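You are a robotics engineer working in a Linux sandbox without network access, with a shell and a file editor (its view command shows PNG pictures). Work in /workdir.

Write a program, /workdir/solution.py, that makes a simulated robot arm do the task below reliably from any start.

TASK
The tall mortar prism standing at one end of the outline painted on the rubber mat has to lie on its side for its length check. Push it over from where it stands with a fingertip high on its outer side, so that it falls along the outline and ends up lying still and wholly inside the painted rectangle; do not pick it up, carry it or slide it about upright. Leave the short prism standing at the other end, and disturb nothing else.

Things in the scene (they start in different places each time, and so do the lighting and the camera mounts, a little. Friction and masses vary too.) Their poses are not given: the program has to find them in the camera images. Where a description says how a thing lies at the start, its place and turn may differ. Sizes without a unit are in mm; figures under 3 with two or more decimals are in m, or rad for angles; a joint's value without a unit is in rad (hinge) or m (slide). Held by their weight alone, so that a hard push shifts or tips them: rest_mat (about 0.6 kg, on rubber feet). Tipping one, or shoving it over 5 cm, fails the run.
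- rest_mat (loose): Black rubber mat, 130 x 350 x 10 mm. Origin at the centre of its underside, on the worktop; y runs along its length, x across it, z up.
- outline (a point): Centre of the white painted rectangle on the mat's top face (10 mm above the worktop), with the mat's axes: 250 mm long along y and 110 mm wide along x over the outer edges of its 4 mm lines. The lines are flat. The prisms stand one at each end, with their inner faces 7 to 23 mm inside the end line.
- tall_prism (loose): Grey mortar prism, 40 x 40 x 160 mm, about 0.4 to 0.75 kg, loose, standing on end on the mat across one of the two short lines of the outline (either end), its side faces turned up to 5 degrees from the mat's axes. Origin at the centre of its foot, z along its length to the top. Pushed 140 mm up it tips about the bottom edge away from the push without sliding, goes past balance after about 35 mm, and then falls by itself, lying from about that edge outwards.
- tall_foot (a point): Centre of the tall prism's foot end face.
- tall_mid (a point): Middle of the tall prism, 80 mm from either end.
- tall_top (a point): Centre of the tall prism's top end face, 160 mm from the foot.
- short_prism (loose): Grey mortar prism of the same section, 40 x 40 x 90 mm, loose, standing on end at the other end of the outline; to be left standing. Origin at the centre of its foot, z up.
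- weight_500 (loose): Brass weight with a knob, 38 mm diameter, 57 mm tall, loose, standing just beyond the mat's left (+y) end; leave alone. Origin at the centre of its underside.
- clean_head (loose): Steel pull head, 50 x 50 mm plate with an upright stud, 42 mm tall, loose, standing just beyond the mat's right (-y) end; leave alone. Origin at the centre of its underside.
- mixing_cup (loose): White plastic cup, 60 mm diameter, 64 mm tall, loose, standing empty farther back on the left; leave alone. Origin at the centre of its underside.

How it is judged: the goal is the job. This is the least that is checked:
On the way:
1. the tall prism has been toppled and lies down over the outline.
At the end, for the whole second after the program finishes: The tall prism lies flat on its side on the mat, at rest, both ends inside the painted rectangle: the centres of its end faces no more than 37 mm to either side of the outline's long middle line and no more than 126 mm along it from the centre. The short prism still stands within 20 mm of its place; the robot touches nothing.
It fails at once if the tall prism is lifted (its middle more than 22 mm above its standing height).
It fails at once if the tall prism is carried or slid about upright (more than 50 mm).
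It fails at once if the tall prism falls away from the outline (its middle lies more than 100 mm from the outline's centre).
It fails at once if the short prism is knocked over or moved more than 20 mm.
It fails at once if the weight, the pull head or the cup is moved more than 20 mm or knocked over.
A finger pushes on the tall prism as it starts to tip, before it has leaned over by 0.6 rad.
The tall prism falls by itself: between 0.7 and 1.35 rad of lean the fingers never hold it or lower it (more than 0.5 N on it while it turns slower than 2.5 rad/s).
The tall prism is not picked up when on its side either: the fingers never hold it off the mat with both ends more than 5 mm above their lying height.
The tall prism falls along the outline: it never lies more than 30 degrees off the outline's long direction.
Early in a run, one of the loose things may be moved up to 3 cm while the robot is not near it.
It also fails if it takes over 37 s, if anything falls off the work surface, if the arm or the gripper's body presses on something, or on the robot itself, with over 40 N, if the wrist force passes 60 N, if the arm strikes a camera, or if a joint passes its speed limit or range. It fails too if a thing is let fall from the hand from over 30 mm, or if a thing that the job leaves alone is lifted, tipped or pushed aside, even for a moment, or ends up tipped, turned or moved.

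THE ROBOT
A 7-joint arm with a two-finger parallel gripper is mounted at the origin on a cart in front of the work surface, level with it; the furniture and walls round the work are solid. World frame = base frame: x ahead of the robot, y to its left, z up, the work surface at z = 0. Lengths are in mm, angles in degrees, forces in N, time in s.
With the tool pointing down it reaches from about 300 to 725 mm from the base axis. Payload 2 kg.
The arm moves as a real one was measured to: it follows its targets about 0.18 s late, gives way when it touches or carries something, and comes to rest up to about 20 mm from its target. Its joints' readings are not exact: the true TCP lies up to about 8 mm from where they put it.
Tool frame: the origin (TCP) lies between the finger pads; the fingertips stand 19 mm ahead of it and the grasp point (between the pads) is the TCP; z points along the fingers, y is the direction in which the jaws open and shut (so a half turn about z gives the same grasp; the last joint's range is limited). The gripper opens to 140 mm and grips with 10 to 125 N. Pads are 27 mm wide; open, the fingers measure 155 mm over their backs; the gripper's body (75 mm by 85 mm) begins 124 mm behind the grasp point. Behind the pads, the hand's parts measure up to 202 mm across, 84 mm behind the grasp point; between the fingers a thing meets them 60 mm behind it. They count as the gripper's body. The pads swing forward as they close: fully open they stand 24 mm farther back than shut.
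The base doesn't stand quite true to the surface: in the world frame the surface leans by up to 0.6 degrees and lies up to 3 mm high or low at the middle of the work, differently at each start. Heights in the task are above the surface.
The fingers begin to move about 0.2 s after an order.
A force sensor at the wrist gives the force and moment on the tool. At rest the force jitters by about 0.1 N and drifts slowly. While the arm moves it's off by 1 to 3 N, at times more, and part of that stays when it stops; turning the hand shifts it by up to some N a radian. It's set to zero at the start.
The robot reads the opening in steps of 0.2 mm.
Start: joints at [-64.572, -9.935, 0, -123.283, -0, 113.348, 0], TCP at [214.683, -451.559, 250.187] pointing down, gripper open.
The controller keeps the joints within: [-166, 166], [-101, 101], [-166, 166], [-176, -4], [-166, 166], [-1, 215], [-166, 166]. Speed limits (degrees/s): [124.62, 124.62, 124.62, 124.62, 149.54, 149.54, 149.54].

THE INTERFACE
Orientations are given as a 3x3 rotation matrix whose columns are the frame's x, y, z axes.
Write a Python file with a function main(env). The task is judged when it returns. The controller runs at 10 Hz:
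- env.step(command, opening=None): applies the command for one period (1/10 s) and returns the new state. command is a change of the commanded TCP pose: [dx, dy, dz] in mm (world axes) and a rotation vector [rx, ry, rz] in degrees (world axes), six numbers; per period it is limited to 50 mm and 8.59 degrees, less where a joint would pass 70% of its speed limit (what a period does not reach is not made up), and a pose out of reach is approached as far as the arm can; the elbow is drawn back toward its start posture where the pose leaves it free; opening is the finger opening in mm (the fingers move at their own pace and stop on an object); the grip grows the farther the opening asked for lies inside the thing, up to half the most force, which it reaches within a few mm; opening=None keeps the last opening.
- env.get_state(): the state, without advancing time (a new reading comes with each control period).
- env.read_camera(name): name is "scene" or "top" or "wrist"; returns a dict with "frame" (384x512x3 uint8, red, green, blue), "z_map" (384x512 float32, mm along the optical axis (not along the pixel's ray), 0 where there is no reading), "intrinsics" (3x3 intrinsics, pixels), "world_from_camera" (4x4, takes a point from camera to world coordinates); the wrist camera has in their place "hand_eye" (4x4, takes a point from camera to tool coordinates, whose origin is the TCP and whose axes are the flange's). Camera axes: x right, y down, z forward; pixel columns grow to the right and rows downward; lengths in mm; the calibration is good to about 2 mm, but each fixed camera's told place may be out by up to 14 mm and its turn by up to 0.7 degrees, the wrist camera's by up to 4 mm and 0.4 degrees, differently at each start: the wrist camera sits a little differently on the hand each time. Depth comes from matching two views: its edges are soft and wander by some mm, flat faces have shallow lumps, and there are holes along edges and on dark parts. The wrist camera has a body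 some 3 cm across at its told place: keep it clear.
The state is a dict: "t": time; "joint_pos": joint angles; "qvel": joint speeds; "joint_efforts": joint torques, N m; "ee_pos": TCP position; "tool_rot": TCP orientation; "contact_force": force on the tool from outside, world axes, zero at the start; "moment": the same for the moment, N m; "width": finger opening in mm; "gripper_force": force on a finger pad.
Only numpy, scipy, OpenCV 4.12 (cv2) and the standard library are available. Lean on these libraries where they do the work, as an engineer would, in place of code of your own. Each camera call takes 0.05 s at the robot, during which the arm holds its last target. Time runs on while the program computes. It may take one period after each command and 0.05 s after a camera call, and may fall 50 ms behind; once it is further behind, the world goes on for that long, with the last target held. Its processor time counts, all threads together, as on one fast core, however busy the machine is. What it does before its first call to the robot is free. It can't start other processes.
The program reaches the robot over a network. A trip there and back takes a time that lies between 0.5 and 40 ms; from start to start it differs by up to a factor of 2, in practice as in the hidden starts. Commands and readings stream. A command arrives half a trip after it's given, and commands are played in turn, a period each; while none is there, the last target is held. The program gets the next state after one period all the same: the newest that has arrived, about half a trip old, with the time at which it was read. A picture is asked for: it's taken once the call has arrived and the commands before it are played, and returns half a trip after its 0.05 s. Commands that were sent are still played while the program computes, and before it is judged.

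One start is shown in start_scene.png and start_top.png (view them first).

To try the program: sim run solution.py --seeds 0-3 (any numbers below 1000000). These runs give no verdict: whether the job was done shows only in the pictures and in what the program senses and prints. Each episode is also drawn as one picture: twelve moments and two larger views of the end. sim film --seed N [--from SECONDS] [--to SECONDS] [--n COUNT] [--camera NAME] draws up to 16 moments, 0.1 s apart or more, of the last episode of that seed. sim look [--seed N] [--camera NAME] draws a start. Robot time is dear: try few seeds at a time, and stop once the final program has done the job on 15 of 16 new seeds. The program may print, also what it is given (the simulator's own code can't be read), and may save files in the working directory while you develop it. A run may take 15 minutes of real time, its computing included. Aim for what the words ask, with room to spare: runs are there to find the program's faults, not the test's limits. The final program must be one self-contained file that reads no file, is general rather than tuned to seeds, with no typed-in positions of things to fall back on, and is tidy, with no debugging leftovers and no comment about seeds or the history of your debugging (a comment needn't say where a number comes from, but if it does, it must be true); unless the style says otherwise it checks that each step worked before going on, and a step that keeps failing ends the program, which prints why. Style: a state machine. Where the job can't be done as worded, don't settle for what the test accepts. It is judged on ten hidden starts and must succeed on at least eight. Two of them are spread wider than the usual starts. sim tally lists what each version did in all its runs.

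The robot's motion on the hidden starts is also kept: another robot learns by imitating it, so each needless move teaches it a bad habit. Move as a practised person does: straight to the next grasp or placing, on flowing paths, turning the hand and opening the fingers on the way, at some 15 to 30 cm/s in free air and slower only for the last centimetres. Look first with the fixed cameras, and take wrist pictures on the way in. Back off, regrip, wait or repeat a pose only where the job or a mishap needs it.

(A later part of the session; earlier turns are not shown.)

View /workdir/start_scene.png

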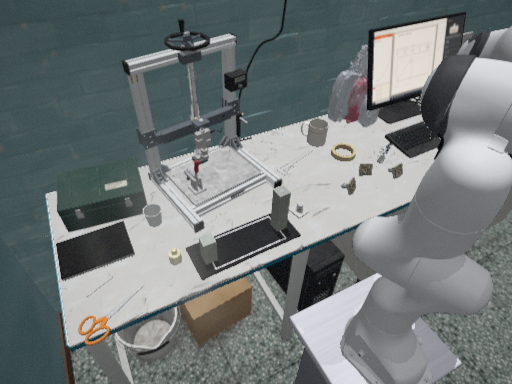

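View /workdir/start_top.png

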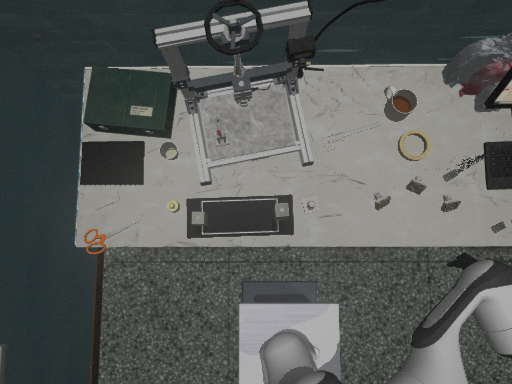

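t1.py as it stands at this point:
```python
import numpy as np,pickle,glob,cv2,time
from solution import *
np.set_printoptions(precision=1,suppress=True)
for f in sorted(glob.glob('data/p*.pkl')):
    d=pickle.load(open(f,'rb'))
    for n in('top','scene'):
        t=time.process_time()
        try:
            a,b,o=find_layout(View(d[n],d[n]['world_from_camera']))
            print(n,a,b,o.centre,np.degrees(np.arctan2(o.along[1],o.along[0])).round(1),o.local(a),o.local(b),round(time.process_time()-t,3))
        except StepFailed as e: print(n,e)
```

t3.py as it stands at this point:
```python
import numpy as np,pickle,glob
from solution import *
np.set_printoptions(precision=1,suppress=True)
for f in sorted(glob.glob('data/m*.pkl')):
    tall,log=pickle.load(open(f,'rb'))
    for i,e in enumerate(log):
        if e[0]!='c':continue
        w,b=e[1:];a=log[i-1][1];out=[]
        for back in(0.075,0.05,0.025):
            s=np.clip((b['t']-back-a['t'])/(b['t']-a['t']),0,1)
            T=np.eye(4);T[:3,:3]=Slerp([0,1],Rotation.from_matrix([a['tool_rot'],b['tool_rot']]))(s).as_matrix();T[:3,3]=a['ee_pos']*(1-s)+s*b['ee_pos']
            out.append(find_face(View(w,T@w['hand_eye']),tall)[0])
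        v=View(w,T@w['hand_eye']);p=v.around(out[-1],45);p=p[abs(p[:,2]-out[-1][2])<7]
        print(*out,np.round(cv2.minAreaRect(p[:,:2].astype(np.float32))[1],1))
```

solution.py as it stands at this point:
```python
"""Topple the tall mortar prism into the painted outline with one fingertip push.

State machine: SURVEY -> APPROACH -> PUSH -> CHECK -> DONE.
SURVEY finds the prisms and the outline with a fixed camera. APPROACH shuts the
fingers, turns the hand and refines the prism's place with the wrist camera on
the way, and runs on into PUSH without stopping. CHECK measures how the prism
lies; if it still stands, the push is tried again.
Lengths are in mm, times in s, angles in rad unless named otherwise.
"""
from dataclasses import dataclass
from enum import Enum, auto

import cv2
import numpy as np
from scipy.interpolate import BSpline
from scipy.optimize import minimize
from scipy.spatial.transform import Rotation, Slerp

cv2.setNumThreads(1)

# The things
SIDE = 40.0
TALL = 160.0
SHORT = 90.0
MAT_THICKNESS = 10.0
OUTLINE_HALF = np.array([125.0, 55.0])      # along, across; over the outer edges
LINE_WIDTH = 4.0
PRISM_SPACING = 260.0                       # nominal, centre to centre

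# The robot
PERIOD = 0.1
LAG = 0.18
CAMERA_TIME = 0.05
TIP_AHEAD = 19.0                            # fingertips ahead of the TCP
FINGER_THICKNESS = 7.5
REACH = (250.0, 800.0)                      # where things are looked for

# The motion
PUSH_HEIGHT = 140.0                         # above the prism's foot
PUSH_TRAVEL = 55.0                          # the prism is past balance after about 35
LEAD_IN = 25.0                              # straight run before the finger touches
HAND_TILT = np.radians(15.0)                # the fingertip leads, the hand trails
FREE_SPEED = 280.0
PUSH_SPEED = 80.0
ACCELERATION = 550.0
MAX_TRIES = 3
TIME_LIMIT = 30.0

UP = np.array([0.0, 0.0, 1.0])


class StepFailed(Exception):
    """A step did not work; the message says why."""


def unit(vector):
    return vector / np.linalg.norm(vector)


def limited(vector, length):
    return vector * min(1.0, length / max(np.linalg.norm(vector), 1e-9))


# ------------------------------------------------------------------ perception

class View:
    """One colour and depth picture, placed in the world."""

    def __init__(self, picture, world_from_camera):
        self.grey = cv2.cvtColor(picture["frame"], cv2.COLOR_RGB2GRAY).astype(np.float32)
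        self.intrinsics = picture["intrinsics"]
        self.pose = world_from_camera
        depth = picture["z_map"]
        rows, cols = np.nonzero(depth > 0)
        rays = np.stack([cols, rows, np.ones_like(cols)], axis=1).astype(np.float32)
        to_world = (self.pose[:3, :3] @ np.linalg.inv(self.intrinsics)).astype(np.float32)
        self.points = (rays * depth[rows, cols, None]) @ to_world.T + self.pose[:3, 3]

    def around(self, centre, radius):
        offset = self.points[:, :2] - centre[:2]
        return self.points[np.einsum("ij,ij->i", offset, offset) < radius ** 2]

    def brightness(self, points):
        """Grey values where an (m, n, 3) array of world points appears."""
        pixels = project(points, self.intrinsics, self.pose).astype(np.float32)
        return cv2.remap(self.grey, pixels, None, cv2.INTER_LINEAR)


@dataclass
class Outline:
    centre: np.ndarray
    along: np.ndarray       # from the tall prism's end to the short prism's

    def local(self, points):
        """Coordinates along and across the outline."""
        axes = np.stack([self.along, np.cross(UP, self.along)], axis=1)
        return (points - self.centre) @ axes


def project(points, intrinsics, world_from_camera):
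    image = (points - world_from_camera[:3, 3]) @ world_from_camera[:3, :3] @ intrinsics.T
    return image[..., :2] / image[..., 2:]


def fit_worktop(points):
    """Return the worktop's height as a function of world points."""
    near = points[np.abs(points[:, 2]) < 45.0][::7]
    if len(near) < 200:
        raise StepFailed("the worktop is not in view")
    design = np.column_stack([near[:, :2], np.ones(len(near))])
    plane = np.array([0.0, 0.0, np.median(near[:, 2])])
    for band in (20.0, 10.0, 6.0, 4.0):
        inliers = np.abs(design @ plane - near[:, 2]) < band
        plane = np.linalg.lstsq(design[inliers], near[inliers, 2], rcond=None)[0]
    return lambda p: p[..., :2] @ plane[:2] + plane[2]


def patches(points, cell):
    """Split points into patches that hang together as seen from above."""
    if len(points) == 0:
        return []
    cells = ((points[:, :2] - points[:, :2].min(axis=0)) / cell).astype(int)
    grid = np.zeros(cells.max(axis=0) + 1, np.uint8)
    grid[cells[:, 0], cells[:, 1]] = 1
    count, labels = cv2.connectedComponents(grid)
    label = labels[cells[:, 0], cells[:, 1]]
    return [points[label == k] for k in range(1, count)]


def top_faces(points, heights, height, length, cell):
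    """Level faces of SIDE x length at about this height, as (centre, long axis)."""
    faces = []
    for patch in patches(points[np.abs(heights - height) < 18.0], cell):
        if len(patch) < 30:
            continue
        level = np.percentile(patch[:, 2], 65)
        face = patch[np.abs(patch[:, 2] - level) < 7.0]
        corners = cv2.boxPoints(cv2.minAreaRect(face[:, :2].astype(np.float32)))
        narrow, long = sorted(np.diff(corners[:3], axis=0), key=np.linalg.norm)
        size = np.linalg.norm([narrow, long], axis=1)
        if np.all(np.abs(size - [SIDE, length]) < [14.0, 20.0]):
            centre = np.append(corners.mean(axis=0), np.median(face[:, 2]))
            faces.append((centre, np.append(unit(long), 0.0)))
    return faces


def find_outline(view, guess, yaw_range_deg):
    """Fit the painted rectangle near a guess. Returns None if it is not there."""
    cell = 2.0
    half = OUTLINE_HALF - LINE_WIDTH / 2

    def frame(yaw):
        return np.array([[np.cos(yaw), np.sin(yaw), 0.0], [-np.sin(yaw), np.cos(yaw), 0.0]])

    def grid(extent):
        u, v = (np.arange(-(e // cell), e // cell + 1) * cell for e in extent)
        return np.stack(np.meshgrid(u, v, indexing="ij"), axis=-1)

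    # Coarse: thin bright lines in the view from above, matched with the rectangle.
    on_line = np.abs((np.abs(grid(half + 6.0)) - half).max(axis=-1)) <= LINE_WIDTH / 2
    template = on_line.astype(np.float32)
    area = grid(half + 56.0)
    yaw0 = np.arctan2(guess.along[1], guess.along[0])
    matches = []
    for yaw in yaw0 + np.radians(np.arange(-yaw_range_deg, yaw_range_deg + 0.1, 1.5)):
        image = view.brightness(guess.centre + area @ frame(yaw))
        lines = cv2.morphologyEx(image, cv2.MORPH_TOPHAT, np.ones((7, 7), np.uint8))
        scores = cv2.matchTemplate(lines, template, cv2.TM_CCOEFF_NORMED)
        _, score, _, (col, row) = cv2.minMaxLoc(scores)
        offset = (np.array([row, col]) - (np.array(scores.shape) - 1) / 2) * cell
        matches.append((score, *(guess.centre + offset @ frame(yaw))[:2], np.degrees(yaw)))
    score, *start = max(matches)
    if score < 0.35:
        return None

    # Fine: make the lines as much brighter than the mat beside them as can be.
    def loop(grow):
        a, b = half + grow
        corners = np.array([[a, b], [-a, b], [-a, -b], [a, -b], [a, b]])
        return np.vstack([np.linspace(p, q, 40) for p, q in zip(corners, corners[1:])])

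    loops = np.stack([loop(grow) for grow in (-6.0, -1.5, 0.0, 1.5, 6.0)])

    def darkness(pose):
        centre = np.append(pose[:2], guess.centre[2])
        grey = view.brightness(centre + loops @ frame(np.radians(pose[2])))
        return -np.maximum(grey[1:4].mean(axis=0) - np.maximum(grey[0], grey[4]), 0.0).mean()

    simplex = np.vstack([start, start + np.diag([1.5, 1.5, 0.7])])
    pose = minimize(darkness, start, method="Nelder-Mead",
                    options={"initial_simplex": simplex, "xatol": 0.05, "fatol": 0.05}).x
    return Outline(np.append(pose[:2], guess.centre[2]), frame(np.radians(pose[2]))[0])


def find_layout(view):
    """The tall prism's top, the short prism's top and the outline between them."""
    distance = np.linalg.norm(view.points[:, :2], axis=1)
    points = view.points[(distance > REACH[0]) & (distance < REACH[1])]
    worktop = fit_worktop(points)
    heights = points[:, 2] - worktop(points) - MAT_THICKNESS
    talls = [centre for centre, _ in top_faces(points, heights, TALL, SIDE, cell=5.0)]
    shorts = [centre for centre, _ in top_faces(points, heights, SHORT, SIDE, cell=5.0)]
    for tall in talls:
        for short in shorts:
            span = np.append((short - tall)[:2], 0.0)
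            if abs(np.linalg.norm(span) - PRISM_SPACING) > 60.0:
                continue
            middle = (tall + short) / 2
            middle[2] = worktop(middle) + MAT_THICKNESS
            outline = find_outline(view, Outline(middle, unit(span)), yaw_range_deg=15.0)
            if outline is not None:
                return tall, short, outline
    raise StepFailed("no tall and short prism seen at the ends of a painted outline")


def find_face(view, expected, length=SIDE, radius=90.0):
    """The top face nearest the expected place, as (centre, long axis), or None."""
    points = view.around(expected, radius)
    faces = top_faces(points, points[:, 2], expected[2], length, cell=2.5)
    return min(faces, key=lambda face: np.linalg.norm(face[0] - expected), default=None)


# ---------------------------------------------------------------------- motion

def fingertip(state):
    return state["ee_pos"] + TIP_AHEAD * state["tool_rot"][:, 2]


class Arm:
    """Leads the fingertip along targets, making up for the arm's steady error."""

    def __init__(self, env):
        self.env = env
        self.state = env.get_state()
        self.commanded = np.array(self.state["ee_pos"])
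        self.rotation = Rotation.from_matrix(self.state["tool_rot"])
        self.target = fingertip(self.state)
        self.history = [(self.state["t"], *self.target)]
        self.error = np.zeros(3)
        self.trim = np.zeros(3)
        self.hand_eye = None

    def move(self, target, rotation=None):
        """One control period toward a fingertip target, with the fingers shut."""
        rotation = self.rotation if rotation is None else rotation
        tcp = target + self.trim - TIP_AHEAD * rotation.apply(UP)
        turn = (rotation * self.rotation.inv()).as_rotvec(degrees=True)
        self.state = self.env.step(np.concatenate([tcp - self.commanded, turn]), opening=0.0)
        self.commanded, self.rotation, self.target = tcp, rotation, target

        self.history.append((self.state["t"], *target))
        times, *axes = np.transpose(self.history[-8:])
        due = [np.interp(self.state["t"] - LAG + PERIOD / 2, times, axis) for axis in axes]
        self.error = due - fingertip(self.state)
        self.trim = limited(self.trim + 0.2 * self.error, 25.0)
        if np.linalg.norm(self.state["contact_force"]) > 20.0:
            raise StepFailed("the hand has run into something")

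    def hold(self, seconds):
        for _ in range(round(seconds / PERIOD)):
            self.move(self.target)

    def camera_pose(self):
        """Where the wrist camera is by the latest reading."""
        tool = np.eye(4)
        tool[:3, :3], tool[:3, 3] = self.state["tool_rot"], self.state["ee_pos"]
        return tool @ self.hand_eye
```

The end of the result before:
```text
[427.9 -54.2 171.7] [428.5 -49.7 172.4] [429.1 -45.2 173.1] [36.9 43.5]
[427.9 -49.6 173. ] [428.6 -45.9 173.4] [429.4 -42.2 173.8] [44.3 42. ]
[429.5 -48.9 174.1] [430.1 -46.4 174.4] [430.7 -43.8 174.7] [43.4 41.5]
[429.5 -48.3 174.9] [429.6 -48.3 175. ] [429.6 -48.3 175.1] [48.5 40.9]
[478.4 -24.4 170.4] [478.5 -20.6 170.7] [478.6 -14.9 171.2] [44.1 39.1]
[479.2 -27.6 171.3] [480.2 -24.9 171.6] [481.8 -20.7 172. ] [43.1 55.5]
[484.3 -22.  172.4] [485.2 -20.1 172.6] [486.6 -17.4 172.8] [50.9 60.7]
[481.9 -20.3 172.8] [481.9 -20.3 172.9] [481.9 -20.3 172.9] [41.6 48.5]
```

```bash
cd /workdir; python3 - <<'E'
s=open('solution.py').read()
s=s[:s.index('# ---------------------------------------------------------------------- motion')]
s=s.replace('''        rows, cols = np.nonzero(depth > 0)
''','''        # Readings on depth edges float between two surfaces and are left out.
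        kernel = np.ones((3, 3), np.uint8)
        nearest = cv2.erode(np.where(depth > 0, depth, np.float32(1e6)), kernel)
        smooth = cv2.dilate(depth, kernel) - nearest < 0.025 * depth
        rows, cols = np.nonzero((depth > 0) & smooth)
''')
s=s.replace('''LAG = 0.18
CAMERA_TIME = 0.05
''','''LAG = 0.22                                  # from a target being sent to its reading
PICTURE_AGE = 0.055                         # of a picture, at the reading that follows it
''')
s=s.replace('''MAX_TRIES = 3
''','''CLEARANCE = 60.0                            # of the fingertip when it passes over the prism
FORCE_LIMIT = 25.0
MAX_TRIES = 3
''')
s=s.replace('''SURVEY finds the prisms and the outline with a fixed camera.''','''SURVEY finds the prisms and the outline with the fixed cameras.''')
s+='''# ---------------------------------------------------------------------- motion

def fingertip(state):
    return state["ee_pos"] + TIP_AHEAD * state["tool_rot"][:, 2]


def tool_pose(rotation, position):
    pose = np.eye(4)
    pose[:3, :3], pose[:3, 3] = rotation, position
    return pose


def push_rotation(along):
    """Back of a finger square to the push, wrist camera on the robot's side."""
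    z = np.sin(HAND_TILT) * along - np.cos(HAND_TILT) * UP
    x = np.cross(along, UP)
    x *= np.sign(x[0])
    return Rotation.from_matrix(np.column_stack([x, np.cross(z, x), z]))


def spline(controls):
    """Closely spaced points on a smooth curve guided by the control points."""
    degree = min(3, len(controls) - 1)
    inner = np.linspace(0.0, 1.0, len(controls) - degree + 1)
    knots = np.concatenate([[0.0] * degree, inner, [1.0] * degree])
    return BSpline(knots, np.array(controls), degree)(np.linspace(0.0, 1.0, 300))


def timing(points, speeds):
    """Times along a path, from rest to rest, within speed and acceleration limits."""
    steps = np.diff(points, axis=0)
    lengths = np.linalg.norm(steps, axis=1)
    bends = np.linalg.norm(np.diff(steps / lengths[:, None], axis=0), axis=1) / lengths[1:]
    speeds = np.array(speeds, float)
    speeds[1:-1] = np.minimum(speeds[1:-1], np.sqrt(ACCELERATION / (bends + 1e-9)))
    speeds[[0, -1]] = 0.0
    gains = 2 * ACCELERATION * lengths
    for k in range(len(gains)):
        speeds[k + 1] = min(speeds[k + 1], np.sqrt(speeds[k] ** 2 + gains[k]))
    for k in reversed(range(len(gains))):
        speeds[k] = min(speeds[k], np.sqrt(speeds[k + 1] ** 2 + gains[k]))
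    return np.append(0.0, np.cumsum(2 * lengths / (speeds[1:] + speeds[:-1])))


class Stroke:
    """One flowing fingertip path: to the prism's outer side and on through the push."""

    def __init__(self, start, start_rotation, top, along):
        self.top, self.along = top, along
        touch = top - (TALL - PUSH_HEIGHT) * UP - (SIDE / 2 + FINGER_THICKNESS) * along
        lead_in = touch - LEAD_IN * along
        run_up = (lead_in - start) @ along
        if run_up > 0.0:                    # the outer side faces the hand
            guides = [lead_in - 0.5 * run_up * along + 30.0 * UP, lead_in - 0.25 * run_up * along]
        else:                               # over the prism and down behind it
            over = top + CLEARANCE * UP
            guides = [over + 150.0 * along, over - 20.0 * along, over - 90.0 * along,
                      lead_in - 40.0 * along]
        way_in = spline([start, *guides, lead_in])
        push = np.linspace(lead_in, touch + PUSH_TRAVEL * along, 60)[1:]
        self.points = np.vstack([way_in, push])
        self.times = timing(self.points, [FREE_SPEED] * len(way_in) + [PUSH_SPEED] * len(push))

        offsets = self.points - top
        close = (np.linalg.norm(offsets[:, :2], axis=1) < 100.0) & (offsets[:, 2] < 45.0)
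        self.t_close = self.times[np.argmax(close)]
        self.t_lead_in = self.times[len(way_in) - 1]
        self.t_end = self.times[-1]
        self.turn = Slerp([0, 1], Rotation.concatenate([start_rotation, push_rotation(along)]))

    def at(self, t):
        """The fingertip's place and the hand's rotation at time t."""
        share = min(t / (0.8 * self.t_lead_in), 1.0)
        point = np.array([np.interp(t, self.times, axis) for axis in self.points.T])
        return point, self.turn(share ** 2 * (3 - 2 * share))


class Arm:
    """Leads the fingertip along targets, making up for the arm's steady error."""

    def __init__(self, env):
        self.env = env
        self.hand_eye = None
        self.state = env.get_state()
        self.commanded = np.array(self.state["ee_pos"])
        self.rotation = Rotation.from_matrix(self.state["tool_rot"])
        self.target = fingertip(self.state)
        self.history = [(self.state["t"], *self.target)]
        self.error = np.zeros(3)
        self.trim = np.zeros(3)

    def move(self, target, rotation):
        """One control period toward a fingertip target, with the fingers shut."""
        tcp = target + self.trim - TIP_AHEAD * rotation.apply(UP)
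        shift = limited(tcp - self.commanded, 45.0)
        turn = limited((rotation * self.rotation.inv()).as_rotvec(degrees=True), 8.0)
        self.state = self.env.step(np.concatenate([shift, turn]), opening=0.0)
        self.commanded = self.commanded + shift
        self.rotation = Rotation.from_rotvec(turn, degrees=True) * self.rotation
        self.target = target

        self.history.append((self.state["t"], *target))
        times, *axes = np.transpose(self.history[-8:])
        due = [np.interp(self.state["t"] - LAG, times, axis) for axis in axes]
        self.error = due - fingertip(self.state)
        self.trim = limited(self.trim + 0.25 * self.error, 25.0)
        if np.linalg.norm(self.state["contact_force"]) > FORCE_LIMIT:
            raise StepFailed("the hand has run into something")

    def hold(self, seconds):
        for _ in range(round(seconds / PERIOD)):
            self.move(self.target, self.rotation)

    def fixed_view(self, name):
        picture = self.env.read_camera(name)
        return View(picture, picture["world_from_camera"])

    def wrist_view(self):
        """A wrist picture, placed where the hand was when it was taken."""
        before = self.state
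        picture = self.env.read_camera("wrist")
        after = self.state = self.env.get_state()
        share = max(0.0, 1.0 - PICTURE_AGE / max(after["t"] - before["t"], 1e-3))
        turn = Slerp([0, 1], Rotation.from_matrix([before["tool_rot"], after["tool_rot"]]))
        position = before["ee_pos"] + share * (after["ee_pos"] - before["ee_pos"])
        return View(picture, tool_pose(turn(share).as_matrix(), position) @ picture["hand_eye"])
'''
open('solution.py','w').write(s)
E
python3 t1.py; python3 t3.py
cat > t4.py <<'E'
from solution import *
np.set_printoptions(precision=0,suppress=True)
img=np.full((900,1100,3),255,np.uint8)
R0=Rotation.from_matrix([[0.429,-0.903,0],[-0.903,-0.429,0],[0,0,-1]])
for top,yaw,col in (((430,-45,170),78,(255,0,0)),((480,-20,170),102,(0,160,0)),((450,350,170),-100,(0,0,255)),((440,240,170),-78,(200,0,200))):
    top=np.array(top,float);u=np.array([np.cos(np.radians(yaw)),np.sin(np.radians(yaw)),0])
    s=Stroke(np.array([214,-451,230.]),R0,top,u)
    P=np.array([s.at(t)[0] for t in np.arange(0,s.t_end+.1,.1)])
    print(s.t_close,s.t_lead_in,s.t_end,np.linalg.norm(np.diff(P,axis=0),axis=1)*10)
    for p in P:
        cv2.circle(img,(int(550-p[1]),int(650-p[0])),2,col,-1);cv2.circle(img,(int(550-p[1]),int(880-p[2])),2,col,-1)
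    cv2.rectangle(img,(int(530-top[1]),int(630-top[0])),(int(570-top[1]),int(670-top[0])),col);cv2.rectangle(img,(int(530-top[1]),710),(int(570-top[1]),870),col)
cv2.imwrite('v.png',img)
E
python3 t4.py
```

View /workdir/v.png

```text
top [441.4 242.9 158.9] [421.3  -0.7  87.1] [440.5 120.5   2.4] -95.5 [-122.   -10.7] [122.5  -7.5] 0.173
scene [447.4 248.4 171.4] [429.6   2.2 100.9] [444.8 122.5  14.4] -94.6 [-125.7   -7.7] [121.2  -5.5] 0.178
top [422.8  78.2 176. ] [475.7 333.1 108.8] [452.5 205.   22.8] 80.5 [-130.1    8.4] [130.2  -1.8] 0.179
scene [410.6  91.5 156.8] [456.  347.7  92.1] [434.4 215.9   4. ] 80.0 [-126.7    1.8] [133.6   1.7] 0.18
top [453.6  30.8 168.3] [437.6 294.8  95.1] [450.6 166.9  10.8] 92.0 [-136.1    1.8] [128.2   8.4] 0.178
scene [458.1  47.3 165.7] [443.3 312.   95.3] [452.7 183.4   8.8] 92.3 [-136.2    0.2] [128.9   4.2] 0.189
top [433.  -35.5 178.4] [486.3 213.7 111.2] [457.2  85.1  23.9] 78.4 [-123.    -0.6] [131.8  -2.5] 0.178
scene [414.8 -39.2 169.9] [471.4 212.9 104. ] [438.3  81.3  16.2] 77.9 [-122.8   -2.2] [135.5  -4.8] 0.178
top [464.6  11.3 167. ] [416.8 268.7  98.4] [441.1 146.2  12.7] 100.2 [-137.     0.9] [124.9   2.2] 0.19
scene [478.1  -6.7 161.9] [429.8 255.2  93.8] [457.1 132.4   6.6] 100.2 [-140.6    4. ] [125.8   5.1] 0.188
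top [456.7 348.3 159.7] [459.3  82.4  91.1] [451.4 214.3   3.2] -90.1 [-134.    5.] [132.    8.2] 0.177
scene [454.9 352.  177.6] [461.4  86.3 104.6] [452.1 213.9  20. ] -89.0 [-137.9    5.3] [127.8   7.1] 0.191
[425.7 -54.7 171.7] [426.3 -50.1 172.4] [426.9 -45.6 173.2] [35.1 39. ]
[427.3 -50.2 173. ] [428.1 -46.5 173.4] [428.8 -42.8 173.8] [43.4 41. ]
[427.6 -50.4 174.2] [428.2 -47.9 174.5] [428.8 -45.3 174.8] [43.4 38.2]
[430.  -46.2 174.9] [430.  -46.2 175. ] [430.  -46.2 175.1] [43.4 40.7]
[476.1 -25.  170.4] [476.2 -21.2 170.7] [476.3 -15.6 171.3] [35.6 45.4]
[476.7 -22.5 171.4] [477.6 -19.8 171.6] [479.1 -15.7 172. ] [39.3 40.2]
[479.3 -20.5 172.5] [480.2 -18.7 172.6] [481.5 -16.  172.8] [41.5 40.9]
[479.9 -17.7 172.9] [479.8 -17.7 172.9] [479.8 -17.7 172.9] [38.1 42.1]
1.6091373563180449 1.8930219404948867 2.9650732638911124 [ 28.  82. 137. 192. 247. 280. 280. 280. 280. 280. 280. 280. 280. 280.
 280. 272. 222. 167. 112.  80.  80.  80.  80.  80.  80.  80.  80.  80.
  61.  13.]
1.8971740364493366 2.1808817879147435 3.252933111310969 [ 33.  78. 137. 192. 247. 280. 280. 280. 280. 280. 280. 280. 280. 280.
 280. 280. 280. 279. 266. 216. 161. 106.  80.  80.  80.  80.  80.  80.
  80.  80.  80.  54.  10.]
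3.6349246553681143 4.260263457392224 5.332314780788468 [ 75.  75. 104. 189. 245. 275. 280. 280. 280. 280. 280. 280. 280. 280.
 280. 280. 280. 280. 280. 280. 280. 280. 280. 280. 280. 280. 280. 280.
 280. 280. 280. 280. 280. 246. 190. 141. 143. 173. 159. 130. 121. 133.
  96.  80.  80.  80.  80.  80.  80.  80.  80.  79.  42.   6.]
3.2801478921603446 3.9054866941844475 4.977538017580669 [ 70.  70. 114. 189. 244. 278. 280. 280. 280. 280. 280. 280. 280. 280.
 280. 280. 280. 280. 280. 280. 280. 280. 280. 280. 280. 280. 280. 280.
 280. 268. 215. 160. 134. 162. 170. 142. 121. 128. 119.  81.  80.  80.
  80.  80.  80.  80.  80.  80.  67.  17.]
```

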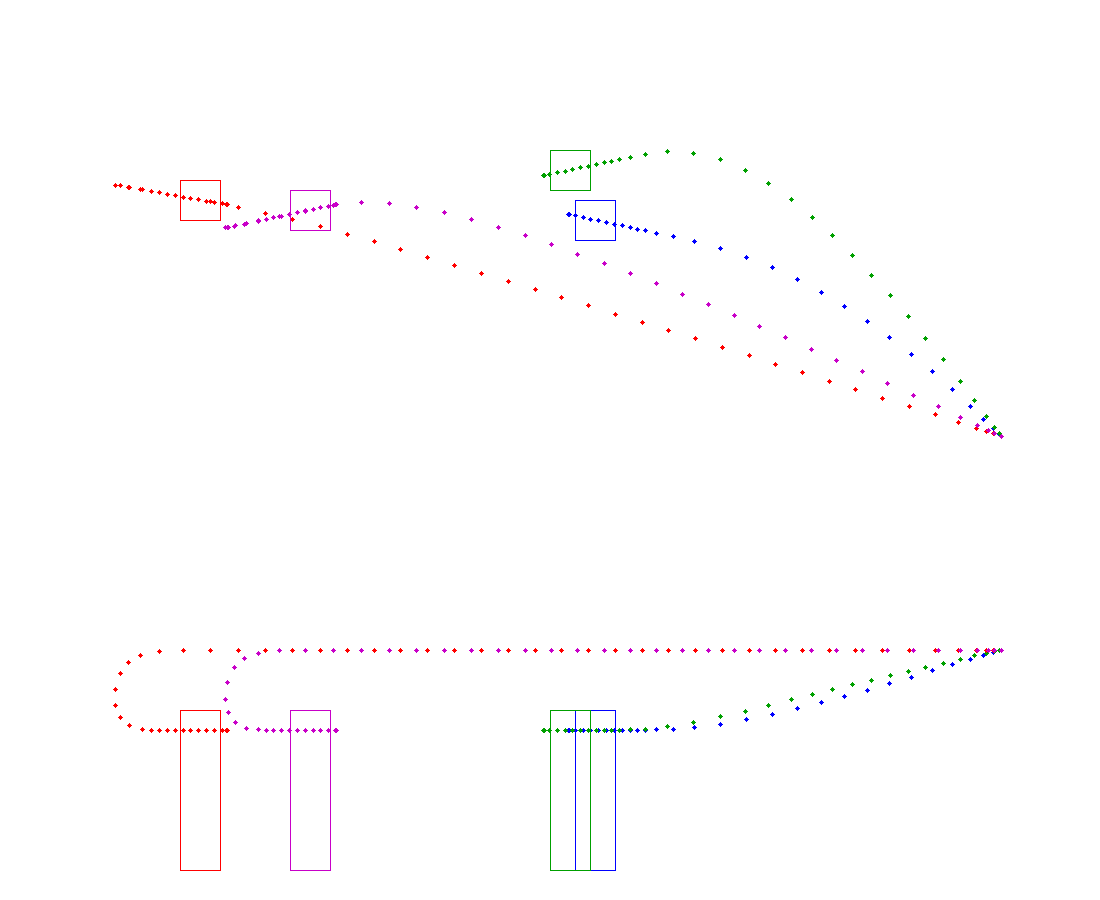

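```bash
cd /workdir; python3 - <<'E'
s=open('solution.py').read()
def rep(a,b):
    global s
    assert a in s,a
    s=s.replace(a,b)
rep('''    """Closely spaced points on a smooth curve guided by the control points."""''','''    """Points about 1 mm apart on a smooth curve guided by the control points."""''')
rep('''    return BSpline(knots, np.array(controls), degree)(np.linspace(0.0, 1.0, 300))
''','''    curve = BSpline(knots, np.array(controls), degree)
    shares = np.linspace(0.0, 1.0, 400)
    run = np.append(0.0, np.cumsum(np.linalg.norm(np.diff(curve(shares), axis=0), axis=1)))
    return curve(np.interp(np.linspace(0.0, run[-1], int(run[-1]) + 3), run, shares))
''')
rep('''            guides = [lead_in - 0.5 * run_up * along + 30.0 * UP, lead_in - 0.25 * run_up * along]
''','''            swoop = min(0.7 * run_up, 170.0)
            guides = [lead_in - swoop * (along - 0.5 * UP), lead_in - 0.35 * swoop * along]
''')
rep('''        self.times = timing(self.points, [FREE_SPEED] * len(way_in) + [PUSH_SPEED] * len(push))
''','''        to_go = np.maximum(len(way_in) - np.arange(len(self.points)), 0)
        speeds = np.minimum(FREE_SPEED, np.sqrt(PUSH_SPEED ** 2 + 2 * EASING * to_go))
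        self.times = timing(self.points, speeds)
''')
rep('''CLEARANCE =''','''EASING = 160.0                              # gentler slowing, down to the push speed
CLEARANCE =''')
rep("def top_faces(points, heights, height, length, cell):","def top_faces(points, heights, height, length, cell, tolerance):")
rep("< [14.0, 20.0]):","< tolerance):")
rep('''    talls = [centre for centre, _ in top_faces(points, heights, TALL, SIDE, cell=5.0)]
    shorts = [centre for centre, _ in top_faces(points, heights, SHORT, SIDE, cell=5.0)]
    for tall in talls:
        for short in shorts:
''','''    talls, shorts = (top_faces(points, heights, height, SIDE, cell=5.0, tolerance=15.0)
                     for height in (TALL, SHORT))
    for tall, _ in talls:
        for short, _ in shorts:
''')
rep('''    raise StepFailed("no tall and short prism seen at the ends of a painted outline")
''','''    return None
''')
rep('''    """The tall prism's top, the short prism's top and the outline between them."""''','''    """The tall prism's top, the short prism's top and the outline, or None."""''')
rep('''def find_face(view, expected, length=SIDE, radius=90.0):''','''def find_face(view, expected, length=SIDE, radius=100.0, cell=2.5, tolerance=7.0):''')
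rep("expected[2], length, cell=2.5)","expected[2], length, cell, tolerance)")
rep('''        self.hand_eye = None
''','''        picture = env.read_camera("wrist")
        self.hand_eye, self.intrinsics = picture["hand_eye"], picture["intrinsics"]
        self.image_size = np.array(picture["z_map"].shape[::-1])
''')
rep('''    def fixed_view(self, name):
        picture = self.env.read_camera(name)
        return View(picture, picture["world_from_camera"])
''','''    def has_in_view(self, point, margin=55.0):
        """Whether a point lies this many pixels inside the wrist camera's picture."""
        pose = tool_pose(self.state["tool_rot"], self.state["ee_pos"]) @ self.hand_eye
        pixel = project(point, self.intrinsics, pose)
        return np.all((pixel > margin) & (pixel < self.image_size - margin))
''')
rep('''position) @ picture["hand_eye"])''','''position) @ self.hand_eye)''')
s+='''

# --------------------------------------------------------------- state machine

class State(Enum):
    SURVEY = auto()
    APPROACH = auto()
    PUSH = auto()
    CHECK = auto()
    BACK_OFF = auto()
    DONE = auto()


class Job:
    """Each state's method does its step, checks it and returns the next state."""

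    def __init__(self, env):
        self.env = env
        self.arm = Arm(env)
        self.tries = 0
        self.top = None             # centre of the tall prism's top face
        self.outline = None
        self.short_tops = {}        # the short prism's top, as each fixed camera saw it
        self.stroke = None
        self.clock = 0.0            # time along the stroke
        self.shift = np.zeros((2, 3))   # two smoothing stages of the stroke's correction

    def run(self):
        steps = {State.SURVEY: self.survey, State.APPROACH: self.approach,
                 State.PUSH: self.push, State.CHECK: self.check, State.BACK_OFF: self.back_off}
        state = State.SURVEY
        try:
            while state is not State.DONE:
                if self.arm.state["t"] > TIME_LIMIT:
                    raise StepFailed("out of time")
                state = steps[state]()
        except StepFailed as reason:
            print(f"Stopped in {state.name}: {reason}.")

    def fixed_view(self, name):
        picture = self.env.read_camera(name)
        return View(picture, picture["world_from_camera"])

    def advance(self, until):
        """Go one period along the stroke, easing it over to where the prism was last seen."""
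        self.clock = min(self.clock + PERIOD, until)
        self.shift[0] += 0.6 * (self.top - self.stroke.top - self.shift[0])
        self.shift[1] += 0.6 * (self.shift[0] - self.shift[1])
        point, rotation = self.stroke.at(self.clock)
        self.arm.move(point + self.shift[1], rotation)

    def lined_up(self):
        """Whether the fingertip is heading for the middle of the prism's side."""
        miss = self.top - self.stroke.top - self.shift[1] + self.arm.error
        return abs(miss @ np.cross(UP, self.stroke.along)) < 8.0 and abs(miss[2]) < 10.0

    def survey(self):
        for _ in range(MAX_TRIES):
            layouts = {name: find_layout(self.fixed_view(name)) for name in ("top", "scene")}
            layouts = {name: layout for name, layout in layouts.items() if layout is not None}
            if layouts:
                tops, shorts, outlines = zip(*layouts.values())
                self.top = np.mean(tops, axis=0)
                self.outline = Outline(np.mean([o.centre for o in outlines], axis=0),
                                       unit(np.sum([o.along for o in outlines], axis=0)))
                self.short_tops = dict(zip(layouts, shorts))
                return State.APPROACH
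        raise StepFailed("no tall and short prism seen at the ends of a painted outline")

    def approach(self):
        """Fly to the start of the push, with a first and a last wrist look on the way."""
        self.tries += 1
        stroke = self.stroke = Stroke(self.arm.target, self.arm.rotation, self.top, self.outline.along)
        self.clock = 0.0
        self.shift[:] = 0.0
        seen = False
        next_look = 0.0
        deadline = self.arm.state["t"] + stroke.t_lead_in + 4.0
        while self.arm.state["t"] < deadline:
            # The hand does not come close before the wrist camera has seen the prism.
            self.advance(until=stroke.t_end if seen else stroke.t_close)
            raise NotImplementedError
'''
s=s[:s.index("        while self.arm.state[\"t\"] < deadline:")]
s+='''        while self.arm.state["t"] < deadline:
            # The hand comes close only once the prism is seen, and touches only if lined up.
            stop = stroke.t_lead_in + 2 * PERIOD if seen else stroke.t_close
            self.advance(until=stop)
            if seen and self.clock >= stroke.t_lead_in and self.lined_up():
                return State.PUSH
            if self.clock >= min(next_look, stop) and self.arm.has_in_view(self.top):
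                face = find_face(self.arm.wrist_view(), self.top)
                if face is not None:
                    seen, self.top = True, face[0]
                last_look = stroke.t_lead_in - 2.5 * PERIOD
                if not seen:
                    next_look = self.clock + 1.5 * PERIOD
                else:
                    next_look = last_look if self.clock < last_look - PERIOD else np.inf
        raise StepFailed("the fingertip does not line up with the tall prism" if seen
                         else "the wrist camera does not find the tall prism")

    def push(self):
        """Push the prism past balance, stop, and let it fall and settle."""
        while self.clock < self.stroke.t_end:
            self.advance(until=self.stroke.t_end)
        self.arm.hold(0.6)
        return State.CHECK

    def check(self):
        """Measure how the prism lies in the outline, in two pictures to see it is still."""
        along = self.outline.along
        foot = self.top - TALL * UP
        expected = foot + (SIDE + TALL) / 2 * along + SIDE * UP
        previous = None
        for _ in range(6):
            view = self.arm.wrist_view()
            face = find_face(view, expected, TALL, radius=140.0, tolerance=12.0)
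            if face is None:
                standing = find_face(view, self.top, tolerance=12.0)
                if standing is not None:
                    self.top = standing[0]
                    return State.BACK_OFF
            elif previous is not None and np.linalg.norm(face[0] - previous[0]) < 3.0:
                self.check_lying(view, *face)
                self.check_short_prism()
                return State.DONE
            previous = face
            self.arm.hold(PERIOD)
        raise StepFailed("the tall prism is seen neither lying still nor standing")

    def check_lying(self, view, centre, axis):
        guess = Outline(centre + 30.0 * self.outline.along - SIDE * UP, self.outline.along)
        outline = find_outline(view, guess, yaw_range_deg=4.5)
        if outline is None:
            raise StepFailed("the tall prism is down, but the outline is not seen round it")
        corners = np.array([centre + a * TALL / 2 * axis + b * SIDE / 2 * np.cross(UP, axis)
                            for a in (-1, 1) for b in (-1, 1)])
        room = OUTLINE_HALF - np.abs(outline.local(corners)).max(axis=0)
        summary = f"room to the outline's edge: {room[0]:.0f} mm along, {room[1]:.0f} mm across"
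        if room.min() < 0.0:
            raise StepFailed(f"the tall prism lies over the line ({summary})")
        print(f"The tall prism lies inside the outline ({summary}).")

    def check_short_prism(self):
        for name, before in self.short_tops.items():
            face = find_face(self.fixed_view(name), before, cell=5.0, tolerance=15.0)
            if face is not None:
                print(f"The short prism stands {np.linalg.norm(face[0] - before):.0f} mm "
                      "from where it was first seen.")
                return
        raise StepFailed("the short prism is not seen standing")

    def back_off(self):
        """The prism still stands: draw back and up for another push."""
        if self.tries >= MAX_TRIES:
            raise StepFailed(f"the tall prism still stands after {self.tries} pushes")
        start, along = self.arm.target, self.outline.along
        goal = self.top - 130.0 * along + CLEARANCE * UP
        points = spline([start, start - 20.0 * along + 90.0 * UP, goal])
        times = timing(points, np.full(len(points), FREE_SPEED))
        for t in np.arange(PERIOD, times[-1] + PERIOD, PERIOD):
            self.arm.move(np.array([np.interp(t, times, axis) for axis in points.T]),
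                          self.arm.rotation)
        return State.APPROACH


def main(env):
    Job(env).run()
'''
open('solution.py','w').write(s)
E
cat > dev.py <<'E'
import numpy as np,pickle,sys
sys.path.insert(0,'/workdir')
import solution as S
np.set_printoptions(precision=1,suppress=True,linewidth=200)
class Env:
    def __init__(s,e): s.e=e; s.log=[]; s.pics=[]; s.job=None
    def get_state(s): return s.e.get_state()
    def step(s,c,opening=None):
        st=s.e.step(c,opening=opening); j=s.job
        s.log.append(dict(st,cmd=c,clock=j.clock,top=j.top,err=j.arm.error,trim=j.arm.trim,target=j.arm.target)); return st
    def read_camera(s,n):
        p=s.e.read_camera(n); s.pics.append((n,p,s.e.get_state())); return p
def main(env):
    e=Env(env); j=e.job=S.Job(e)
    ff=S.find_face
    def spy(v,ex,*a,**k):
        r=ff(v,ex,*a,**k); print(f" look t={j.arm.state['t']:.2f} to_lead={j.stroke.t_lead_in-j.clock:.2f}",None if r is None else (r[0]-ex,round(float((np.degrees(np.arctan2(r[1][1],r[1][0])-np.arctan2(j.outline.along[1],j.outline.along[0]))+45)%90-45),1))); return r
    S.find_face=spy
    j.run(); S.find_face=ff
    u=j.outline.along; v=np.cross(S.UP,u)
    L=np.array([[ (S.fingertip(s)-j.top)@a for a in (u,v,S.UP)] for s in e.log])
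    k=len(L)-1
    while k>0 and L[k,0]>-27: k-=1
    key=int(abs(e.pics[1][1]['world_from_camera'][0,3])*1000)
    print(' key',key,'top',j.top,'u',u.round(2)*100,'touch',L[k+1],'end',L[-1],'maxF',max(np.linalg.norm(s['contact_force']) for s in e.log).round(1))
    pickle.dump((e.log,e.pics,j.top,u),open(f'/workdir/data/r{key}.pkl','wb'))
E
python3 t4.py; sim run dev.py --seeds 0-1; sim run dev.py --seeds 4-5
```

```text
1.7888684982066245 2.210486360975909 3.2832178216101977 [ 28.  82. 138. 192. 247. 280. 280. 280. 280. 280. 268. 252. 236. 220.
 204. 188. 172. 156. 140. 124. 108.  92.  80.  80.  80.  80.  80.  80.
  80.  80.  80.  69.  20.]
2.0859397438229808 2.5079387586759054 3.580670219310194 [ 28.  82. 138. 192. 247. 280. 280. 280. 280. 280. 280. 280. 279. 268.
 252. 236. 220. 203. 187. 171. 155. 139. 123. 107.  91.  80.  80.  80.
  80.  80.  80.  80.  80.  80.  68.  18.]
3.6659177295846455 4.340816714959764 5.41354817559407 [ 28.  82. 138. 192. 248. 280. 280. 280. 280. 280. 280. 280. 280. 280.
 280. 280. 280. 280. 280. 280. 280. 280. 280. 280. 280. 280. 280. 280.
 280. 280. 277. 262. 246. 230. 205. 154. 135. 165. 159. 139. 121. 112.
  96.  82.  80.  80.  80.  80.  80.  80.  80.  80.  77.  33.   3.]
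3.3122271851794323 3.9869867772583607 5.059718237892644 [ 28.  82. 138. 192. 248. 280. 280. 280. 280. 280. 280. 280. 280. 280.
 280. 280. 280. 280. 280. 280. 280. 280. 280. 280. 280. 280. 280. 269.
 253. 237. 220. 178. 136. 150. 166. 150. 127. 117. 104.  88.  80.  80.
  80.  80.  80.  80.  80.  80.  80.  58.  12.]
seed 0: ran (6.22 s, 0.12 s of it while the program computed)
  peaks (forces smoothed over 0.04 s; joint_speed as a share of its limit): {'wrist_N': 1.39, 'joint_speed': 0.18}
  printed:
     look t=2.40 to_lead=0.42 (array([  4.1, -10.1,   0.6]), 2.5)
     look t=2.68 to_lead=0.22 (array([ 0.2,  1.3, -0.4]), 2.1)
     look t=4.67 to_lead=-1.07 (array([-2. ,  3. ,  1.4]), 3.0)
     look t=4.84 to_lead=-1.07 (array([-2.3,  3.1,  1.4]), 2.6)
    The tall prism lies inside the outline (room to the outline's edge: 24 mm along, 29 mm across).
     look t=4.84 to_lead=-1.07 (array([ 0.6,  2.9, -1.3]), -13.8)
    The short prism stands 3 mm from where it was first seen.
     key 355175 top [429.8 -45.1 174.1] u [21. 98.  0.] touch [-22.   -3.6 -23.8] end [ 29.    0.2 -18.9] maxF 9.4
seed 1: ran (6.45 s, 0.12 s of it while the program computed)
  peaks (forces smoothed over 0.04 s; joint_speed as a share of its limit): {'wrist_N': 1.22, 'joint_speed': 0.22}
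  printed:
     look t=2.67 to_lead=0.42 (array([  6.4, -19. ,   7.4]), 1.1)
     look t=2.94 to_lead=0.22 (array([ 0.5,  0.4, -0.1]), -1.5)
     look t=4.91 to_lead=-1.07 (array([ 2.5, -0.4,  0.5]), -0.3)
     look t=5.08 to_lead=-1.07 (array([ 1.8, -0.7,  0.5]), -0.5)
    The tall prism lies inside the outline (room to the outline's edge: 7 mm along, 32 mm across).
     look t=5.08 to_lead=-1.07 (array([ 1.5,  2.2, -0.9]), 1.5)
    The short prism stands 3 mm from where it was first seen.
     key 356537 top [480.6 -17.  171.9] u [-18.  98.   0.] touch [-22.   -2.  -22.2] end [ 26.8   1.9 -19.8] maxF 9.0
seed 0 drawn, picture: /workdir/pics/film_10_0.png
seed 1 drawn, picture: /workdir/pics/film_10_1.png
2 run
seed 4: ran (8.3 s, 0.12 s of it while the program computed)
  peaks (forces smoothed over 0.04 s; joint_speed as a share of its limit): {'wrist_N': 1.83, 'joint_speed': 0.4}
  printed:
     look t=3.57 to_lead=1.15 (array([12.7, -9.7,  7. ]), -1.6)
     look t=4.63 to_lead=0.15 (array([0.8, 2.8, 2. ]), -2.8)
     look t=5.10 to_lead=-0.20 (array([ 0.3,  0.2, -1. ]), -2.8)
     look t=6.77 to_lead=-1.07 (array([-2.3, -4.2,  0.7]), -2.4)
     look t=6.92 to_lead=-1.07 (array([-2.6, -2.5,  0.6]), -1.9)
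    The tall prism lies inside the outline (room to the outline's edge: 8 mm along, 30 mm across).
     look t=6.92 to_lead=-1.07 (array([-0.3,  0. ,  0.5]), -2.9)
    The short prism stands 1 mm from where it was first seen.
     key 356924 top [469.8 343.1 175.8] u [   1. -100.    0.] touch [-22.   -1.2 -17.8] end [ 27.7  -2.1 -19.8] maxF 6.6
seed 5: ran (7.73 s, 0.11 s of it while the program computed)
  peaks (forces smoothed over 0.04 s; joint_speed as a share of its limit): {'wrist_N': 1.81, 'joint_speed': 0.35}
  printed:
     look t=3.16 to_lead=1.19 (array([ 4.8, -5.3,  8.7]), -5.3)
     look t=4.22 to_lead=0.19 (array([0.4, 2.5, 2. ]), -4.8)
     look t=6.19 to_lead=-1.07 (array([-6.5, -1. , -1.7]), -4.6)
     look t=6.36 to_lead=-1.07 (array([-7.4,  0.4, -1.6]), -4.0)
    The tall prism lies inside the outline (room to the outline's edge: 16 mm along, 13 mm across).
     look t=6.36 to_lead=-1.07 (array([-1.2, -2.9, -0.2]), 1.9)
    The short prism stands 3 mm from where it was first seen.
     key 325840 top [449.1 243.9 175. ] u [  -9. -100.    0.] touch [-21.3   3.4 -16.8] end [ 28.6  -2.7 -21.3] maxF 5.3
seed 4 drawn, picture: /workdir/pics/film_12_4.png
seed 5 drawn, picture: /workdir/pics/film_12_5.png
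2 run
```

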